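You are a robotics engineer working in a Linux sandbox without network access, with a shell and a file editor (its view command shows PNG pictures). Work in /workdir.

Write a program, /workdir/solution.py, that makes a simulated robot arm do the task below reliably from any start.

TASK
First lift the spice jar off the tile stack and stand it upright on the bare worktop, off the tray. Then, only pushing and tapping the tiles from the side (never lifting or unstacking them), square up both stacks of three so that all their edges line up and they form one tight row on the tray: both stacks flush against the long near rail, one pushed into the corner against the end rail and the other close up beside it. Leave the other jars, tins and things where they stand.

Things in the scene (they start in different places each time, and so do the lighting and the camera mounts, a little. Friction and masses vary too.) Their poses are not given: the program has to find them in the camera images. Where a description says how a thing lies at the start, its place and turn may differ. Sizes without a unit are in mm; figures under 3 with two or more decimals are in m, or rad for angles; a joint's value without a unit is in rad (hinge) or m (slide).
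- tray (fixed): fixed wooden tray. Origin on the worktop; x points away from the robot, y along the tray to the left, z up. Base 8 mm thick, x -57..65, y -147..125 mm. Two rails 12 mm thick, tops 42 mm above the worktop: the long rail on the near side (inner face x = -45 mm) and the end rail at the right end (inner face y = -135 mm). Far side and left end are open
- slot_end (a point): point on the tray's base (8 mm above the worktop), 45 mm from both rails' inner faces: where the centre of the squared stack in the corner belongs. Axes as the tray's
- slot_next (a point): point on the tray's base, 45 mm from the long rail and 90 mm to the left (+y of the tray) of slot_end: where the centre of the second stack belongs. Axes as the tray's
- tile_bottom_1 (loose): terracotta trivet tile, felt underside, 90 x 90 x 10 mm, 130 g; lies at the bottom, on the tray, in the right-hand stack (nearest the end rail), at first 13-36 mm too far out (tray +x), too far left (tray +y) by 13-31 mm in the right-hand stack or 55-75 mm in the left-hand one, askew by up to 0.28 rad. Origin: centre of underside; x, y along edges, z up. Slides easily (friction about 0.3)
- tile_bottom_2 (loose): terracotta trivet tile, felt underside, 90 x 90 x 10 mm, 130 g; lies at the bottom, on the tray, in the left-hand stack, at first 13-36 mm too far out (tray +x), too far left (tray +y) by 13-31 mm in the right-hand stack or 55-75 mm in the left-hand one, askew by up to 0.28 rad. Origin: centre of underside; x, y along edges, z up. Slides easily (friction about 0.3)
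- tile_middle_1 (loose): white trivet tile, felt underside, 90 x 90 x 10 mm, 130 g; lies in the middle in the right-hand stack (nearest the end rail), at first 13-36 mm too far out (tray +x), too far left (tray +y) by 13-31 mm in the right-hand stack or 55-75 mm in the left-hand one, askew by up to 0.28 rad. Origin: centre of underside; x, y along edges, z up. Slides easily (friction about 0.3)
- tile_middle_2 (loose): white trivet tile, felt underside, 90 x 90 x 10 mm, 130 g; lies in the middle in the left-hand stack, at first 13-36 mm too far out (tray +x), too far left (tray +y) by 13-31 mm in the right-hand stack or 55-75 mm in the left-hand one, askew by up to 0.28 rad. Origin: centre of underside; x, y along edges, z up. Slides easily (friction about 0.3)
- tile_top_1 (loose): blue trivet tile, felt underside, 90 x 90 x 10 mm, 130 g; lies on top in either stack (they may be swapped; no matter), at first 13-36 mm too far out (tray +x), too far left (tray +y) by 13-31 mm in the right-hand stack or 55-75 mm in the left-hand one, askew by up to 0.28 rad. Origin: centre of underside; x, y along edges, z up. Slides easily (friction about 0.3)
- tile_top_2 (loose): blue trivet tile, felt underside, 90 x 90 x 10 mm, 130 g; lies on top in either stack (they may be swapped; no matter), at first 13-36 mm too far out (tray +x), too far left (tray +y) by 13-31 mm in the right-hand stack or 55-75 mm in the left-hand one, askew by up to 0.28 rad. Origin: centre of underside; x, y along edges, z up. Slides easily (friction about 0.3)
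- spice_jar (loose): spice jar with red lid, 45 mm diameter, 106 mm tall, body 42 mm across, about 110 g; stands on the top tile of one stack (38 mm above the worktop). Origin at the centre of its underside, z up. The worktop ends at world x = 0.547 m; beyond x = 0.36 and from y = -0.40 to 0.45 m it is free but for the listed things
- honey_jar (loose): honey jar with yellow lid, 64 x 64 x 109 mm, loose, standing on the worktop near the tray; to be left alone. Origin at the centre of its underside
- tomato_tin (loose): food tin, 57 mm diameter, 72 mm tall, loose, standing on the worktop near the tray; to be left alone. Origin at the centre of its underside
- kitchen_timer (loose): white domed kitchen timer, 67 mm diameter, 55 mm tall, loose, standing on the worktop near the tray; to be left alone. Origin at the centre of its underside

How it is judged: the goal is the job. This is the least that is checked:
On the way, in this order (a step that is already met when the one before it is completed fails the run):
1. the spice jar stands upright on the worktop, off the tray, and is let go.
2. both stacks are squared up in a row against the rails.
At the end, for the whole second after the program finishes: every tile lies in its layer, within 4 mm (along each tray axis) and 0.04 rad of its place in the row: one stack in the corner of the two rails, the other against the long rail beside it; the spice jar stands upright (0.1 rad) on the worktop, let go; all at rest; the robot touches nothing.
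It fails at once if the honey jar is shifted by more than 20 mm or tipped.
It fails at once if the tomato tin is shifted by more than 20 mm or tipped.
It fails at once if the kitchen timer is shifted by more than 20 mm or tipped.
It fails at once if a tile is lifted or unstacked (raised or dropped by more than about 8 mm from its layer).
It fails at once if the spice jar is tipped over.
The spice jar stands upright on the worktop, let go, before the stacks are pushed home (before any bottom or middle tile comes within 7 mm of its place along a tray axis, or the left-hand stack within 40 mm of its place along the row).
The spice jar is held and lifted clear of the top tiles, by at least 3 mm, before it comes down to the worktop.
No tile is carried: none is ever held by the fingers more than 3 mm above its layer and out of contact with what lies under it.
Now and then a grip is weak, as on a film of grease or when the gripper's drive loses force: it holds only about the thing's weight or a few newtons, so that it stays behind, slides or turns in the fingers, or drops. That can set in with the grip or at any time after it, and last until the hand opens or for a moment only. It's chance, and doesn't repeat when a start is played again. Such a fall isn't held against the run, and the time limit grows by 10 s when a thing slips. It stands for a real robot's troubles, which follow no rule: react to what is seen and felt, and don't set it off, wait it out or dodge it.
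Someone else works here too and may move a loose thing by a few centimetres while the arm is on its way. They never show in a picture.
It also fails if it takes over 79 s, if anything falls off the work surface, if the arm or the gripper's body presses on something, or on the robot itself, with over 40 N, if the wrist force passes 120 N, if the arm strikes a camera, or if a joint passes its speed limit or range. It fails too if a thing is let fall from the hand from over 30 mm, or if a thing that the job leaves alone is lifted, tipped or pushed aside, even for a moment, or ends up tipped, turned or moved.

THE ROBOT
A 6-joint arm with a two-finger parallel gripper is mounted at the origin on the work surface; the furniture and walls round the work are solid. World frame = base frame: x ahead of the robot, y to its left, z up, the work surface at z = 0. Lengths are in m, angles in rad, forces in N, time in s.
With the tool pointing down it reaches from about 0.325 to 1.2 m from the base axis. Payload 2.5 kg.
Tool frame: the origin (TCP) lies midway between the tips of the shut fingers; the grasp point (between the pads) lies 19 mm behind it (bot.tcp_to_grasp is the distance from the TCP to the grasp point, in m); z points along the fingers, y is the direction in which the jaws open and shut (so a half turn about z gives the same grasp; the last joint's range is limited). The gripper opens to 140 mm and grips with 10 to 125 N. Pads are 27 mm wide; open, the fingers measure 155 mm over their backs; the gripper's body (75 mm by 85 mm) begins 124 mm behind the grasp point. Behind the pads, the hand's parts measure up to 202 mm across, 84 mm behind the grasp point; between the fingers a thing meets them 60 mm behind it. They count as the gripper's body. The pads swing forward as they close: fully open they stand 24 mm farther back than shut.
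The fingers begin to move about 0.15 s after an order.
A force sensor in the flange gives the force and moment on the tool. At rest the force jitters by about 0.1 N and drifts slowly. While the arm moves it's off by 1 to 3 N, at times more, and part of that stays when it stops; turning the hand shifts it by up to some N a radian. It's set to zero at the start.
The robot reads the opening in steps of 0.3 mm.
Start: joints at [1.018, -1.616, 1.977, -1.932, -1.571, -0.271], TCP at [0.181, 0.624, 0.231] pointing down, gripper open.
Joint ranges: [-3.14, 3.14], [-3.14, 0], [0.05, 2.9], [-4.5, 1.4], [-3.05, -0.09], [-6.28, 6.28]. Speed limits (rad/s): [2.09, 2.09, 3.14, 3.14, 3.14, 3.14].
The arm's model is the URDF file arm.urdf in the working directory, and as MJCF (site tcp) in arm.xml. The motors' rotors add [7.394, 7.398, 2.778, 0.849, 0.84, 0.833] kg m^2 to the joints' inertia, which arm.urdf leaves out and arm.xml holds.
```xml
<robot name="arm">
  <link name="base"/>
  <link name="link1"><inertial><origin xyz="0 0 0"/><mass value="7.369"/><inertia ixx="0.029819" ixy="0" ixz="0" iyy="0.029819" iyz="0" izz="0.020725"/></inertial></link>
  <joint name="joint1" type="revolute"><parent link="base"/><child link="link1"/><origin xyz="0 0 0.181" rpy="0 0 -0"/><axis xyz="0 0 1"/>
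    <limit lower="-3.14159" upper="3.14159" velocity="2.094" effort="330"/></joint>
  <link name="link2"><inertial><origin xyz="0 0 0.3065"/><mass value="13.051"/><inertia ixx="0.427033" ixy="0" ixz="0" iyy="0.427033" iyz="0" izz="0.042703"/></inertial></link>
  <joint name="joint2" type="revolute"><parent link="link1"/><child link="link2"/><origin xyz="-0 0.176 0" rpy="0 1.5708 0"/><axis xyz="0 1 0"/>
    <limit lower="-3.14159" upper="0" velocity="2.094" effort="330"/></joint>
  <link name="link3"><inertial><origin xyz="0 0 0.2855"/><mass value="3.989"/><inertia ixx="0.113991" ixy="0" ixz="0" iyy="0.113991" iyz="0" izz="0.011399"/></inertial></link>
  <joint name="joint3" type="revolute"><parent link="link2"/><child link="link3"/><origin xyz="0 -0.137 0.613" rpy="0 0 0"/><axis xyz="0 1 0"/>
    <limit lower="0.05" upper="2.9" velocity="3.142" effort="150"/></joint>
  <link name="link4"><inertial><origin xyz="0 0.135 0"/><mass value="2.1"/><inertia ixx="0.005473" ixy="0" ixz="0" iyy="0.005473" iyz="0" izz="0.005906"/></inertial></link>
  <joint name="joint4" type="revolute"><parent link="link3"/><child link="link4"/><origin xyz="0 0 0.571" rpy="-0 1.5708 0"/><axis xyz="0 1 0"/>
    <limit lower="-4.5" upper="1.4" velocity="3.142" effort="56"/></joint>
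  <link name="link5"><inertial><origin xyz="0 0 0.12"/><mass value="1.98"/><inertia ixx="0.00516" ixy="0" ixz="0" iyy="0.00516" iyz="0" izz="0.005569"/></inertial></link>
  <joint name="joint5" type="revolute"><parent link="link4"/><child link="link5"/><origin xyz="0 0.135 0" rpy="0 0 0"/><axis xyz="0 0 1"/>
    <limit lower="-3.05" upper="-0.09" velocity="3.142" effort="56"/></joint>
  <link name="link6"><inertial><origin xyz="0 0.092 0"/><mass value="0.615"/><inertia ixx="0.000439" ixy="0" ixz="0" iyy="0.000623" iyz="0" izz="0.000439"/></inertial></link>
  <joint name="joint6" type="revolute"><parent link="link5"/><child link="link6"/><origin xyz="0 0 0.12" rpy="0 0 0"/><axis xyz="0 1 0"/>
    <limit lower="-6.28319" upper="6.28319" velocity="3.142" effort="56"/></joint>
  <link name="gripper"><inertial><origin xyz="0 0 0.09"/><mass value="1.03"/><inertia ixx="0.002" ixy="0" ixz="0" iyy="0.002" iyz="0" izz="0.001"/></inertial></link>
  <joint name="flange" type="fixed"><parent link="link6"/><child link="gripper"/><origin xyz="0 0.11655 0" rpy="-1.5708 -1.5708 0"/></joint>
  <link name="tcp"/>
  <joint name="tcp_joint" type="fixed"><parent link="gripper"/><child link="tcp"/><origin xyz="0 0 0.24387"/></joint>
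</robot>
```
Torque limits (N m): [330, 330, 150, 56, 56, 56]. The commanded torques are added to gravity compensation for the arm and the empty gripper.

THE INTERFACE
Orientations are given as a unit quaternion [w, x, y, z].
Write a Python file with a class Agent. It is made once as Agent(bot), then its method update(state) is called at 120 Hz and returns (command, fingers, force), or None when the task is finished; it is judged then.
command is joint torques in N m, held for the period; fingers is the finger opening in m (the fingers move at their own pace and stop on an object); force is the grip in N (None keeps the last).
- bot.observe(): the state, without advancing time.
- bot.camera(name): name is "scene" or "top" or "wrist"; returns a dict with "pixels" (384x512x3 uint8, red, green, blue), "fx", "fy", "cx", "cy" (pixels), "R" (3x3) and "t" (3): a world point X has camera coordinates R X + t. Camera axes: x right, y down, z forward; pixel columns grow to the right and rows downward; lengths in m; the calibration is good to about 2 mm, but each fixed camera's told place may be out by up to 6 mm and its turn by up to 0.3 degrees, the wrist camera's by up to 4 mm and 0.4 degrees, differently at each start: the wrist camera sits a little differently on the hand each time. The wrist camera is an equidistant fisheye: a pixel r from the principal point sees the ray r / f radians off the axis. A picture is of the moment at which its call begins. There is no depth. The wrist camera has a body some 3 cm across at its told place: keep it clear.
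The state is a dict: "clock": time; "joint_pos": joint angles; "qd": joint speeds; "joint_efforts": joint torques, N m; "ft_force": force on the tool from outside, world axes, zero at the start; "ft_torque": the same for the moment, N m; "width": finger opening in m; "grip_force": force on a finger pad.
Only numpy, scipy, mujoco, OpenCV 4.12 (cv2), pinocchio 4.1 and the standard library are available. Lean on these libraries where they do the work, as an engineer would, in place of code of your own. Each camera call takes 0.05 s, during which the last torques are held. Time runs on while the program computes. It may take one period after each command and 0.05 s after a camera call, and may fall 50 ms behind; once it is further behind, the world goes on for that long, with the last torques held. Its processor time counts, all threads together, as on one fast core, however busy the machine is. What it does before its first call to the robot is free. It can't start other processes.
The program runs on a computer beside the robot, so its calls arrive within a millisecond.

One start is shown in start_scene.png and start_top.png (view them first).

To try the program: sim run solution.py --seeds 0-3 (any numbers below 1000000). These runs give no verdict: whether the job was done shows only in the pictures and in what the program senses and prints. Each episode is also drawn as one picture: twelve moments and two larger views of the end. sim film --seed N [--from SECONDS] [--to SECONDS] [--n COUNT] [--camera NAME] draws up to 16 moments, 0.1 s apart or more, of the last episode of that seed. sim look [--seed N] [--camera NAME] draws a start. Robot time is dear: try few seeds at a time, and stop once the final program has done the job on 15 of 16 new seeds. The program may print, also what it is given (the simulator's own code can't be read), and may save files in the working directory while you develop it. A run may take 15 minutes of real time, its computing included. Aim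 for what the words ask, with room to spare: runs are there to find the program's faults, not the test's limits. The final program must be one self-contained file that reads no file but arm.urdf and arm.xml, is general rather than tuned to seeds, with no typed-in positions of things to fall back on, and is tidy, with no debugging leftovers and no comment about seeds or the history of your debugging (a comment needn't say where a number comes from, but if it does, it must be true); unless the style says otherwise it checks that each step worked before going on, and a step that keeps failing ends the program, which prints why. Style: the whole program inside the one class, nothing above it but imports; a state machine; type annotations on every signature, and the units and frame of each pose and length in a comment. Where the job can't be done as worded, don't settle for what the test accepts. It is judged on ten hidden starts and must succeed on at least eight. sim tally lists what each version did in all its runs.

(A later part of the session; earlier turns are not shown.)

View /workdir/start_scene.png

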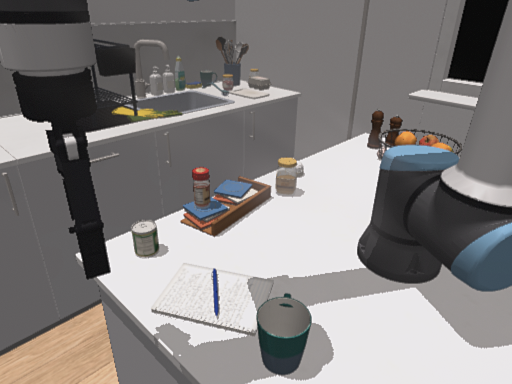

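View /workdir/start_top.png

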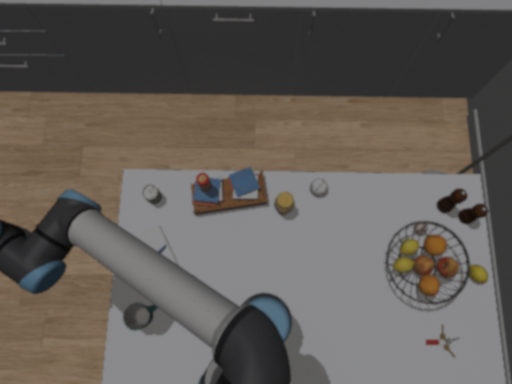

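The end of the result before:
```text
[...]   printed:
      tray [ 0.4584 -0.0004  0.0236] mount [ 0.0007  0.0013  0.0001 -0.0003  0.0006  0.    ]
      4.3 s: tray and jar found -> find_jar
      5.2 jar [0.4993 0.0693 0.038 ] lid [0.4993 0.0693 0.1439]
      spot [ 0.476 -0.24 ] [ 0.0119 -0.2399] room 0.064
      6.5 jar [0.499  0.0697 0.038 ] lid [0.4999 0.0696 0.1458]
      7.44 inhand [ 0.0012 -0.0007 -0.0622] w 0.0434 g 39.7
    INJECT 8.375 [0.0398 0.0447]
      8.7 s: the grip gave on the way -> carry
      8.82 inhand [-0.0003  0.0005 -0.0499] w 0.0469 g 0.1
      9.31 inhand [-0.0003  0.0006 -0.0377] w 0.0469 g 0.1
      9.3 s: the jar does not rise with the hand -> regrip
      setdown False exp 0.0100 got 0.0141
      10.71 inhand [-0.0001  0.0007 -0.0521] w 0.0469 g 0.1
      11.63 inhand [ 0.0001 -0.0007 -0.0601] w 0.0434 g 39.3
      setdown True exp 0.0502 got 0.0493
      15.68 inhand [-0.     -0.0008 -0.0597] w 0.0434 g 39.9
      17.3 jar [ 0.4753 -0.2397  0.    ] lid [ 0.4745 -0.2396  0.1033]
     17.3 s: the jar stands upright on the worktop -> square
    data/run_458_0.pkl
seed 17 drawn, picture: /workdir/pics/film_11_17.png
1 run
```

```bash
cd /workdir; (cat solution.py dev/tail.py dev/inject.py; echo "WHERE=lambda p:p[1]<0.005") > dev/inj1.py
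(cat solution.py dev/tail.py dev/inject.py; echo "WHERE=lambda p:p[1]<-0.14") > dev/inj2.py
sim run dev/inj1.py --seeds 17; sim run dev/inj2.py --seeds 3
```

```text
seed 17: ran (18.52 s, 0.06 s of it while the program computed)
  peaks (forces smoothed over 0.04 s; joint_speed as a share of its limit): {'wrist_N': 5.91, 'joint_speed': 0.7}
  printed:
      tray [ 0.4584 -0.0004  0.0236] mount [ 0.0007  0.0013  0.0001 -0.0003  0.0006  0.    ]
      4.3 s: tray and jar found -> find_jar
      5.2 jar [0.4993 0.0693 0.038 ] lid [0.4993 0.0693 0.1439]
      spot [ 0.476 -0.24 ] [ 0.0119 -0.2399] room 0.064
      6.5 jar [0.499  0.0697 0.038 ] lid [0.4999 0.0696 0.1458]
      7.44 inhand [ 0.0012 -0.0006 -0.0622] w 0.0434 g 39.7
    INJECT 8.625 [0.0356 0.0021]
      8.9 s: the grip gave on the way -> carry
      9.08 inhand [-0.0002 -0.0008 -0.05  ] w 0.0469 g 0.0
      9.57 inhand [ 0.     -0.0006 -0.0382] w 0.0469 g 0.0
      9.6 s: the jar does not rise with the hand -> regrip
      setdown False exp 0.0100 got 0.0142
      10.97 inhand [ 0.     -0.0009 -0.052 ] w 0.0469 g 0.0
      11.90 inhand [ 0.0002 -0.0007 -0.06  ] w 0.0434 g 39.7
      setdown True exp 0.0508 got 0.0498
      15.62 inhand [ 0.0002 -0.0008 -0.0601] w 0.0434 g 40.0
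      17.2 jar [ 0.4754 -0.2395  0.    ] lid [ 0.4746 -0.2394  0.1033]
     17.2 s: the jar stands upright on the worktop -> square
    data/run_458_0.pkl
seed 17 drawn, picture: /workdir/pics/film_12_17.png
1 run
seed 3: ran (12.74 s, 0.08 s of it while the program computed)
  peaks (forces smoothed over 0.04 s; joint_speed as a share of its limit): {'wrist_N': 7.58, 'joint_speed': 0.72}
  printed:
      tray [0.4479 0.1091 0.1023] mount [ 0.0009 -0.0006 -0.0016  0.0012  0.0018  0.0004]
      4.0 s: tray and jar found -> find_jar
      4.8 jar [0.4796 0.1759 0.038 ] lid [0.4793 0.1759 0.1432]
      spot [ 0.48  -0.148] [ 0.0057 -0.2591] room 0.061
      6.1 jar [0.4793 0.176  0.038 ] lid [0.4802 0.176  0.1456]
      7.08 inhand [ 0.0013  0.0004 -0.0622] w 0.0434 g 39.7
    INJECT 8.8833 [ 0.0163 -0.1535]
      9.2 s: the grip gave on the way -> carry
      9.33 inhand [-0.0006 -0.001  -0.0095] w 0.0469 g 0.0
      9.3 s: the jar has come down on the worktop -> set_down
      setdown False exp 0.0000 got 0.0042
      10.10 inhand [-0.0005 -0.0009 -0.014 ] w 0.0469 g 0.0
      11.4 jar [ 0.4794 -0.0858  0.    ] lid [ 0.4782 -0.0858  0.1018]
     11.4 s: the jar stands upright on the worktop -> square
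    data/run_448_109.pkl
seed 3 drawn, picture: /workdir/pics/film_13_3.png
1 run
```

```bash
cd /workdir; sed -n 1,400p solution.py; awk 'length>100{print FILENAME": "FNR}' solution.py; grep -n "last_\|seed" solution.py
```

```bash
cd /workdir; sim run solution.py --seeds 100-103
```

```text
from collections import Counter
from collections.abc import Callable, Generator
from types import SimpleNamespace
from typing import Any

import cv2
import mujoco
import numpy as np
from scipy.optimize import least_squares
from scipy.spatial.transform import Rotation


class Agent:
    """Moves the spice jar to the worktop, then pushes both tile stacks home.

    State machine:
        survey -> find_jar -> grasp -> carry -> set_down -> find_jar
               -> square -> inspect -> finish
    A slip leads from carry to regrip and back. find_jar leads to grasp until the jar
    stands on the worktop, and inspect back to square until the row is true. A step
    that keeps failing leads to give_up. Each state is a generator that yields once
    per control period and returns the next state's name.

    Units are m, rad, N and s throughout. Frames: world (the robot's base), tray
    and tool. A hand pose is (x, y, z, yaw) of the TCP in the world frame, fingers
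    down, yaw being the heading of tool x. A flat pose is (x, y, yaw). A box is
    (x_min, x_max, y_min, y_max).
    """

    # Tray and tiles: m, tray frame.
    BASE_BOX = (-0.057, 0.065, -0.147, 0.125)
    LONG_RAIL_BOX = (-0.057, -0.045, -0.147, 0.125)
    END_RAIL_BOX = (-0.057, 0.065, -0.147, -0.135)
    BASE_TOP = 0.008
    RAIL_TOP = 0.042
    RAIL_ROUNDING = 0.003  # how far below their tops the rails reach full width
    STACK_TOP = 0.038
    TILE_THICKNESS = 0.010
    TILE_HALF = 0.045
    SLOTS = np.array([[0.0, -0.090], [0.0, 0.0]])  # corner stack, then its neighbour
    STARTS = SLOTS + [[0.0245, 0.022], [0.0245, 0.065]]  # middles of the stated start ranges
    TILES_BOX = (-0.057, 0.092, -0.147, 0.130)  # the tray with overhanging tiles
    LANE_BOX = (-0.065, 0.065, 0.045, 0.185)  # swept by the hand pushing along the row

    # Spice jar: m.
    JAR_HEIGHT = 0.106
    LID_RADIUS = 0.0225
    LID_HEIGHT = 0.016
    GRASP_DEPTH = 0.060  # TCP below the top of the lid
    CARRY_Z = 0.052  # world z of the jar's underside: just over the rails
    SLIP_LIMIT = 0.003  # movement of the lid in the hand that counts as a slip

    # Worktop: m, world frame.
    FREE_BOX = (0.36, 0.547, -0.40, 0.45)
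    MAP_BOX = (0.28, 0.60, -0.48, 0.53)
    MAP_CELL = 0.004
    LEAST_ROOM = 0.044  # radius of bare worktop that the jar and loosened fingers need

    # Hand: m, N.
    OPEN = 0.140
    LOOSE_WIDTH = 0.058  # free of the lid, yet close enough to keep the jar from toppling
    PUSH_WIDTH = 0.042
    PAD_HALF = 0.0135  # along tool x
    GRIP_FORCE = 40.0
    PUSH_FORCE = 12.0
    TOUCH_FORCE = 5.0
    PUSH_Z = 0.0105  # world z of the TCP: the finger sides meet all three layers
    TRAVEL_Z = 0.125  # world z of the TCP: above all that stands on the worktop
    HOVER_Z = 0.160  # world z of the TCP: just above the jar on its stack
    SURVEY_Z = 0.200  # world z of the TCP for wide views

    # Control.
    PERIOD = 1 / 120  # s
    STIFFNESS = 900.0  # 1/s^2
    DAMPING = 55.0  # 1/s
    LAST_PUSH_TIME = 72.0  # s: a push begun later might not end within the time allowed
    MAX_TRIES = {"survey": 3, "grasp": 5, "carry": 12, "regrip": 6, "set_down": 4, "square": 4}

    def __init__(self, bot: Any) -> None:
        cv2.setNumThreads(1)
        self.bot = bot
        self.model = mujoco.MjModel.from_xml_path("arm.xml")
        self.model.opt.gravity[:] = 0  # the robot compensates gravity itself
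        self.data = mujoco.MjData(self.model)
        self.state = bot.observe()

        self.q_ref = np.array(self.state["joint_pos"])
        self.qd_ref = np.zeros(6)
        self.pose = self._hand_pose()  # commanded hand pose
        self.velocity = np.zeros(4)  # its rate of change
        self.width = self.OPEN  # commanded finger opening, m
        self.force = np.zeros(3)  # smoothed wrist force, N, world axes
        self.mean_feedback = np.zeros(6)  # N m
        self.coasting = False

        self.mount_error = np.zeros(6)  # wrist camera's shift (m) and turn (rad), own frame
        self.stacks: np.ndarray | None = None  # rough middle of the tiles, m, world xy
        self.tray = np.zeros(3)  # flat pose, world frame
        self.room = np.zeros(self._map_cells().shape[:2])  # bare worktop round each cell, m
        self.jar = np.zeros(3)  # centre of the jar's underside, m, world frame
        self.held_lid = np.zeros(3)  # top of the lid when gripped, m, tool frame
        self.spot = np.zeros(2)  # where the jar is to go, m, world frame
        self.pushes_done = 0

        self.tries: Counter[str] = Counter()
        self.machine = self._run()

    def update(self, state: dict) -> tuple[np.ndarray, float, float] | None:
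        self.state = state
        self.force += 0.4 * (np.asarray(state["ft_force"]) - self.force)
        try:
            next(self.machine)
        except StopIteration:
            return None
        return self._torques(), self.width, self.GRIP_FORCE

    # ------------------------------------------------------------------ states

    def _run(self) -> Generator[None, None, None]:
        states = {
            "survey": self._survey, "find_jar": self._find_jar, "grasp": self._grasp,
            "carry": self._carry, "regrip": self._regrip, "set_down": self._set_down,
            "square": self._square, "inspect": self._inspect,
        }
        name = "survey"
        while name in states:
            self.tries[name] += 1
            if self.tries[name] > self.MAX_TRIES.get(name, np.inf):
                name = self._report("give_up", f"step '{name}' keeps failing")
            else:
                name = yield from states[name]()
        yield from self._wait(0.3)
        print("Done." if name == "finish" else "Stopped: the job is not done.")

    def _report(self, following: str, message: str) -> str:
        """Prints why the machine goes to the following state, and names that state."""
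        print(f"{self.state['clock']:5.1f} s: {message} -> {following}")
        return following

    def _survey(self) -> Generator[None, None, str]:
        """Finds the tray and the bare worktop, and calibrates the wrist camera."""
        if self.stacks is None:
            top = yield from self._look("top")
            blue = self._on_plane(top, np.argwhere(top.blue)[:, ::-1], self.STACK_TOP)
            blue = blue[self._box_distance(blue, self.FREE_BOX) < 0.03]
            if len(blue) < 100:
                return self._report("survey", "no tiles in the top picture")
            self.stacks = blue.mean(axis=0)
        aside = (0.0, -0.07, 0.07)[self.tries["survey"] - 1]  # m: each try looks from elsewhere
        middle = self.stacks + [0, aside]  # m, world frame

        views = []
        for back, right, yaw in ((0.02, 0.02, np.pi / 2), (0.08, 0.0, 0.0)):
            yield from self._move([middle[0] - back, middle[1] - right, self.SURVEY_Z, yaw])
            views.append((yield from self._look()))
        tiles = self._fit_top_tiles(views[-1], least_share=0.1)  # the jar hides much of one
        if tiles is None or not self._fit_tray(views, tiles):
            return self._report("survey", "the tray and its stacks were not recognised")
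        self.room = np.max([self.room, *map(self._room_map, views)], axis=0)

        lid = self._fit_lid(views[-1])
        if lid is None:
            return self._report("survey", "the spice jar was not seen")
        self.jar = lid - [0, 0, self.JAR_HEIGHT]
        return self._report("find_jar", "tray and jar found")

    def _find_jar(self) -> Generator[None, None, str]:
        """Looks at the jar from above and decides whether it has to be moved."""
        self.width = self.OPEN
        yield from self._move([*self.jar[:2], self.HOVER_Z, self.tray[2]])
        yield from self._await_fingers()
        view = yield from self._look()
        self.room = np.maximum(self.room, self._room_map(view))
        jar = self._standing_jar(view)
        if jar is None:
            yield from self._rise(self.SURVEY_Z)
            jar = self._standing_jar((yield from self._look()))
        if jar is None:
            return self._report("give_up", "no upright spice jar in sight")
        self.jar = jar
        if jar[2] == 0 and self._tray_room(jar[:2]) > self.LID_RADIUS + 0.008:
            return self._report("square", "the jar stands upright on the worktop")
        return "grasp"

    def _grasp(self) -> Generator[None, None, str]:
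        """Lowers the open hand round the jar, centres on it afresh and grips the lid."""
        spot = self._choose_spot()
        if spot is None:
            return self._report("survey", "no bare place for the jar was seen")
        self.spot = spot
        height = self.jar[2] + self.JAR_HEIGHT - self.GRASP_DEPTH  # world z, m
        if self.jar[2] < self.STACK_TOP:  # lower down, wide fingers might meet other things
            self.width = self.OPEN / 2
        yield from self._move([*self.jar[:2], *self.pose[2:]])
        yield from self._await_fingers()
        if not (yield from self._lower(height)):
            return self._report("find_jar", "the hand met something on its way down")
        jar = self._standing_jar((yield from self._look()))
        if jar is None or np.linalg.norm(jar - self.jar) > 0.015:
            yield from self._rise(self.HOVER_Z)
            return self._report("find_jar", "the jar is not where it was")
        self.jar = jar
        yield from self._move([*jar[:2], *self.pose[2:]])

        self.width = 0.0
        yield from self._await_fingers()
        return "carry"

    def _carry(self) -> Generator[None, None, str]:
        """Lifts the jar just over the rails and takes it to its spot, watching the grip."""
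        lid = yield from self._lid_in_hand()
        if lid is None:
            yield from self._let_go()
            return self._report("find_jar", "the jar is not in the hand")
        self.held_lid = lid
        at_start = np.linalg.norm(self.pose[:2] - self.jar[:2]) < 0.010
        if not at_start and self._underside(lid) < 0.005:
            return self._report("set_down", "the jar has come down on the worktop")
        if lid[2] > -0.025 or abs(lid[0]) > 0.010:
            return self._report("regrip", "the jar is held badly")

        lift = max(self.CARRY_Z - self._underside(lid), 2 * self.SLIP_LIMIT)  # m
        stages = int(np.ceil(lift / 0.018))
        for _ in range(stages):
            yield from self._move(self.pose + [0, 0, lift / stages, 0], pace=0.6)
            if (yield from self._slipped()):
                return self._report("regrip", "the jar does not rise with the hand")
        if at_start and self.state["grip_force"] < self.GRIP_FORCE / 2:
            return self._report("regrip", "the grip is weak")
        if not (yield from self._move_jar(self.spot)):
            return self._report("carry", "the grip gave on the way")
        return "set_down"

    def _regrip(self) -> Generator[None, None, str]:
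        """Rests the jar on whatever is under it, loosens the fingers and grips it anew."""
        lid = yield from self._rest_jar(0.010)
        if lid is None or self._underside(lid) < 0.004:
            yield from self._let_go()
            return "find_jar"
        self.width = self.LOOSE_WIDTH
        yield from self._await_fingers()
        along = lid[0] * np.array([np.cos(self.pose[3]), np.sin(self.pose[3])])  # m, world frame
        yield from self._move(self.pose + [*along, -lid[2] - self.GRASP_DEPTH, 0])
        self.width = 0.0
        yield from self._await_fingers()
        return "carry"

    def _set_down(self) -> Generator[None, None, str]:
        """Stands the jar on the worktop and lets go of it."""
        lid = yield from self._rest_jar(np.inf)
        if lid is not None and self._underside(lid) > 0.010:
            return self._report("set_down", "the jar stopped above the worktop")
        yield from self._let_go()
        return "find_jar"

    def _square(self) -> Generator[None, None, str]:
        """Pushes each stack to the long rail, both into the corner, each to the rail again."""
        self.width = self.PUSH_WIDTH
        yield from self._view_row()
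        tiles = self._fit_top_tiles((yield from self._look()))
        if tiles is None:
            return self._report("square", "the top tiles were not recognised")
        tops = self._to_tray(tiles[:, :2])  # m, tray frame
        # The lower tiles lie about the middle of the start range and may stand well out.
        middles = tops + np.clip(self.STARTS - tops, -0.008, 0.008)  # m, tray frame
        pushes = [(0, y, x + self.TILE_HALF + 0.060) for x, y in middles]
        pushes.append((1, 0.002, middles[1, 1] + self.TILE_HALF + 0.033))
        pushes += [(0, y, x + self.TILE_HALF + 0.020) for x, y in self.SLOTS[::-1]]
        for push in pushes[self.pushes_done:]:
            if self.state["clock"] > self.LAST_PUSH_TIME:
                return self._report("give_up", "no time is left to square the row")
            if not (yield from self._push(*push)):
                return self._report("square", "a push did not end where the stack belongs")
            self.pushes_done += 1
        self.pushes_done = 0
        return "inspect"

    def _inspect(self) -> Generator[None, None, str]:
        """Checks the top tiles' places and that no lower tile stands out."""
        yield from self._view_row()
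        view = yield from self._look()
        tiles = self._fit_top_tiles(view)
        if tiles is None:
            return self._report("square", "the top tiles were not recognised")
        offset = np.abs(self._to_tray(tiles[:, :2]) - self.SLOTS).max()  # m
        skew = np.abs(tiles[:, 2] - self.tray[2]).max()  # rad
        summary = f"top tiles within {offset * 1000:.1f} mm and {skew:.3f} rad"
        if offset > 0.003 or skew > 0.025:
            return self._report("square", summary)
        if not self._base_is_bare(view):
            return self._report("square", "a lower tile stands out")
        return self._report("finish", summary)

    # ----------------------------------------------------------------- actions

    def _view_row(self) -> Generator[None, None, None]:
        """Puts the wrist camera over the row's open corner, where it sees both free sides."""
        place = self._to_world(np.array([-0.030, 0.055]))  # TCP, m, world frame
        yield from self._move([*place, self.TRAVEL_Z + 0.01, self.tray[2]])

    def _push(self, axis: int, across: float, start: float) -> Generator[None, None, bool]:
        """Pushes with the sides of both fingers along tray -x (axis 0) or -y (axis 1).

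        across is the pusher's centre on the other axis and start where its face comes
        down (m, tray frame). True if it ended hard against a stack that is home.
        """
        yaw = self.tray[2] + axis * np.pi / 2
        outward = np.array([np.cos(yaw), np.sin(yaw), 0.0])  # world frame
        sideways = np.cross([0, 0, 1], outward)
        for face in (start, start + 0.02):
            place = np.roll([face + self.PAD_HALF, across], axis)  # TCP, m, tray frame
            yield from self._move([*self._to_world(place), self.pose[2], yaw])
            yield from self._rise(self.RAIL_TOP + 0.003)
            if (yield from self._lower(self.PUSH_Z)):
                break
        else:
            yield from self._rise(self.TRAVEL_Z)
            return False
        shift = 0.0  # m, along sideways
        for _ in range(4):
            tare = self.force.copy()
            firm = yield from self._press(-outward, self._push_left(axis), self.PUSH_FORCE)
            yield from self._wait(0.15)
            home = firm and abs(self._push_left(axis)) < 0.002
            # A tile wedged askew drives the fingers towards the side where they can turn it.
            side = 0.0 if home else np.sign((self.force - tare) @ sideways)
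            step = np.clip(shift + 0.007 * side, -0.012, 0.012) - shift
            shift += step
            yield from self._move(self.pose + np.append(0.012 * outward, 0.0))
            if home:
                break
            yield from self._move(self.pose + np.append(step * sideways, 0.0))
        yield from self._rise(self.TRAVEL_Z)
        return home

    def _push_left(self, axis: int) -> float:
        """How far (m) the fingers are from the side of a stack that is home, on a tray axis."""
        return self._to_tray(self._hand_pose()[:2])[axis] - self.PAD_HALF - self.TILE_HALF

    def _move_jar(self, place: np.ndarray) -> Generator[None, None, bool]:
        """Takes the jar level to a world xy (m). Stops and says False if it slips or is hit."""
        grip, tare = self.state["grip_force"], self.force.copy()

        def trouble() -> bool:
            return (self.state["grip_force"] < grip / 2
                    or np.linalg.norm(self.force - tare) > self.PUSH_FORCE)

        return (yield from self._move([*place, *self.pose[2:]], pace=0.5, blocked=trouble,
                                      watch_jar=True))

    def _rest_jar(self, stride: float) -> Generator[None, None, np.ndarray | None]:
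        """Lowers the jar, at most a stride (m) between looks, until felt or seen to stand.

        Gives the top of the lid (m, tool frame), or None if the jar has left the hand.
        """
        lid = yield from self._lid_in_hand()
        while lid is not None:
            height, hand = self._underside(lid), self.pose[2]  # world z, m
            firm = yield from self._press(np.array([0.0, 0.0, -1.0]), np.clip(height, 0, stride),
                                          self.TOUCH_FORCE, overrun=0.004)
            lid = yield from self._lid_in_hand()
            if firm or lid is None or height - self._underside(lid) < (hand - self.pose[2]) / 2:
                break
        return lid

    def _let_go(self) -> Generator[None, None, None]:
        """Opens the fingers and lifts them clear of the jar."""
        self.width = self.LOOSE_WIDTH
        yield from self._await_fingers()
        self.jar[:2] = self.pose[:2]
        yield from self._rise(self.HOVER_Z)

    def _underside(self, lid: np.ndarray) -> float:
        """World z (m) of the held jar's underside, given its lid (m, tool frame)."""
        return self._hand_pose()[2] - lid[2] - self.JAR_HEIGHT

    def _slipped(self) -> Generator[None, None, bool]:
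        """Whether the lid has moved in the hand since it was last noted."""
        lid = yield from self._lid_in_hand()
        return lid is None or np.linalg.norm(lid - self.held_lid) > self.SLIP_LIMIT

    def _lid_in_hand(self) -> Generator[None, None, np.ndarray | None]:
        """The top of the gripped lid (m, tool frame), or None if no jar is held."""
        if abs(self.state["width"] - 2 * self.LID_RADIUS) > 0.010:
            return None
        view = yield from self._look()
        lid = self._fit_lid(view)
        return None if lid is None else view.tool_axes.T @ (lid - view.tcp)

    # ------------------------------------------------------------------ motion

    def _wait(self, duration: float) -> Generator[None, None, None]:
        end = self.state["clock"] + duration
        while self.state["clock"] < end:
            yield

    def _await_fingers(self) -> Generator[None, None, None]:
        """Waits until the fingers have reached their opening or stopped on something."""
        begun = self.state["clock"]
        while abs(self.state["width"] - self.width) > 0.002:
solution.py: 554
```

```text
seed 100: ran (40.59 s, 0.06 s of it while the program computed)
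  peaks (forces smoothed over 0.04 s; joint_speed as a share of its limit): {'wrist_N': 11.21, 'joint_speed': 0.72}
  printed:
      4.0 s: tray and jar found -> find_jar
     12.4 s: the jar stands upright on the worktop -> square
     39.0 s: top tiles within 0.3 mm and 0.002 rad -> finish
    Done.
seed 101: ran (40.92 s, 0.09 s of it while the program computed)
  peaks (forces smoothed over 0.04 s; joint_speed as a share of its limit): {'wrist_N': 12.51, 'joint_speed': 0.71}
  printed:
      4.2 s: tray and jar found -> find_jar
     12.5 s: the jar stands upright on the worktop -> square
     39.3 s: top tiles within 0.5 mm and 0.003 rad -> finish
    Done.
seed 102: ran (44.23 s, 0.15 s of it while the program computed)
  peaks (forces smoothed over 0.04 s; joint_speed as a share of its limit): {'wrist_N': 14.99, 'joint_speed': 0.7}
  printed:
      4.5 s: tray and jar found -> find_jar
      8.1 s: the jar does not rise with the hand -> regrip
     15.8 s: the jar stands upright on the worktop -> square
     42.6 s: top tiles within 0.7 mm and 0.002 rad -> finish
    Done.
seed 103: ran (42.0 s, 0.07 s of it while the program computed)
  peaks (forces smoothed over 0.04 s; joint_speed as a share of its limit): {'wrist_N': 11.61, 'joint_speed': 0.7}
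  printed:
      4.3 s: tray and jar found -> find_jar
      8.6 s: the grip gave on the way -> carry
     14.1 s: the jar stands upright on the worktop -> square
     40.4 s: top tiles within 0.7 mm and 0.004 rad -> finish
    Done.
seed 100 drawn, picture: /workdir/pics/film_17_100.png
seed 101 drawn, picture: /workdir/pics/film_17_101.png
seed 102 drawn, picture: /workdir/pics/film_17_102.png
seed 103 drawn, picture: /workdir/pics/film_17_103.png
4 run
```

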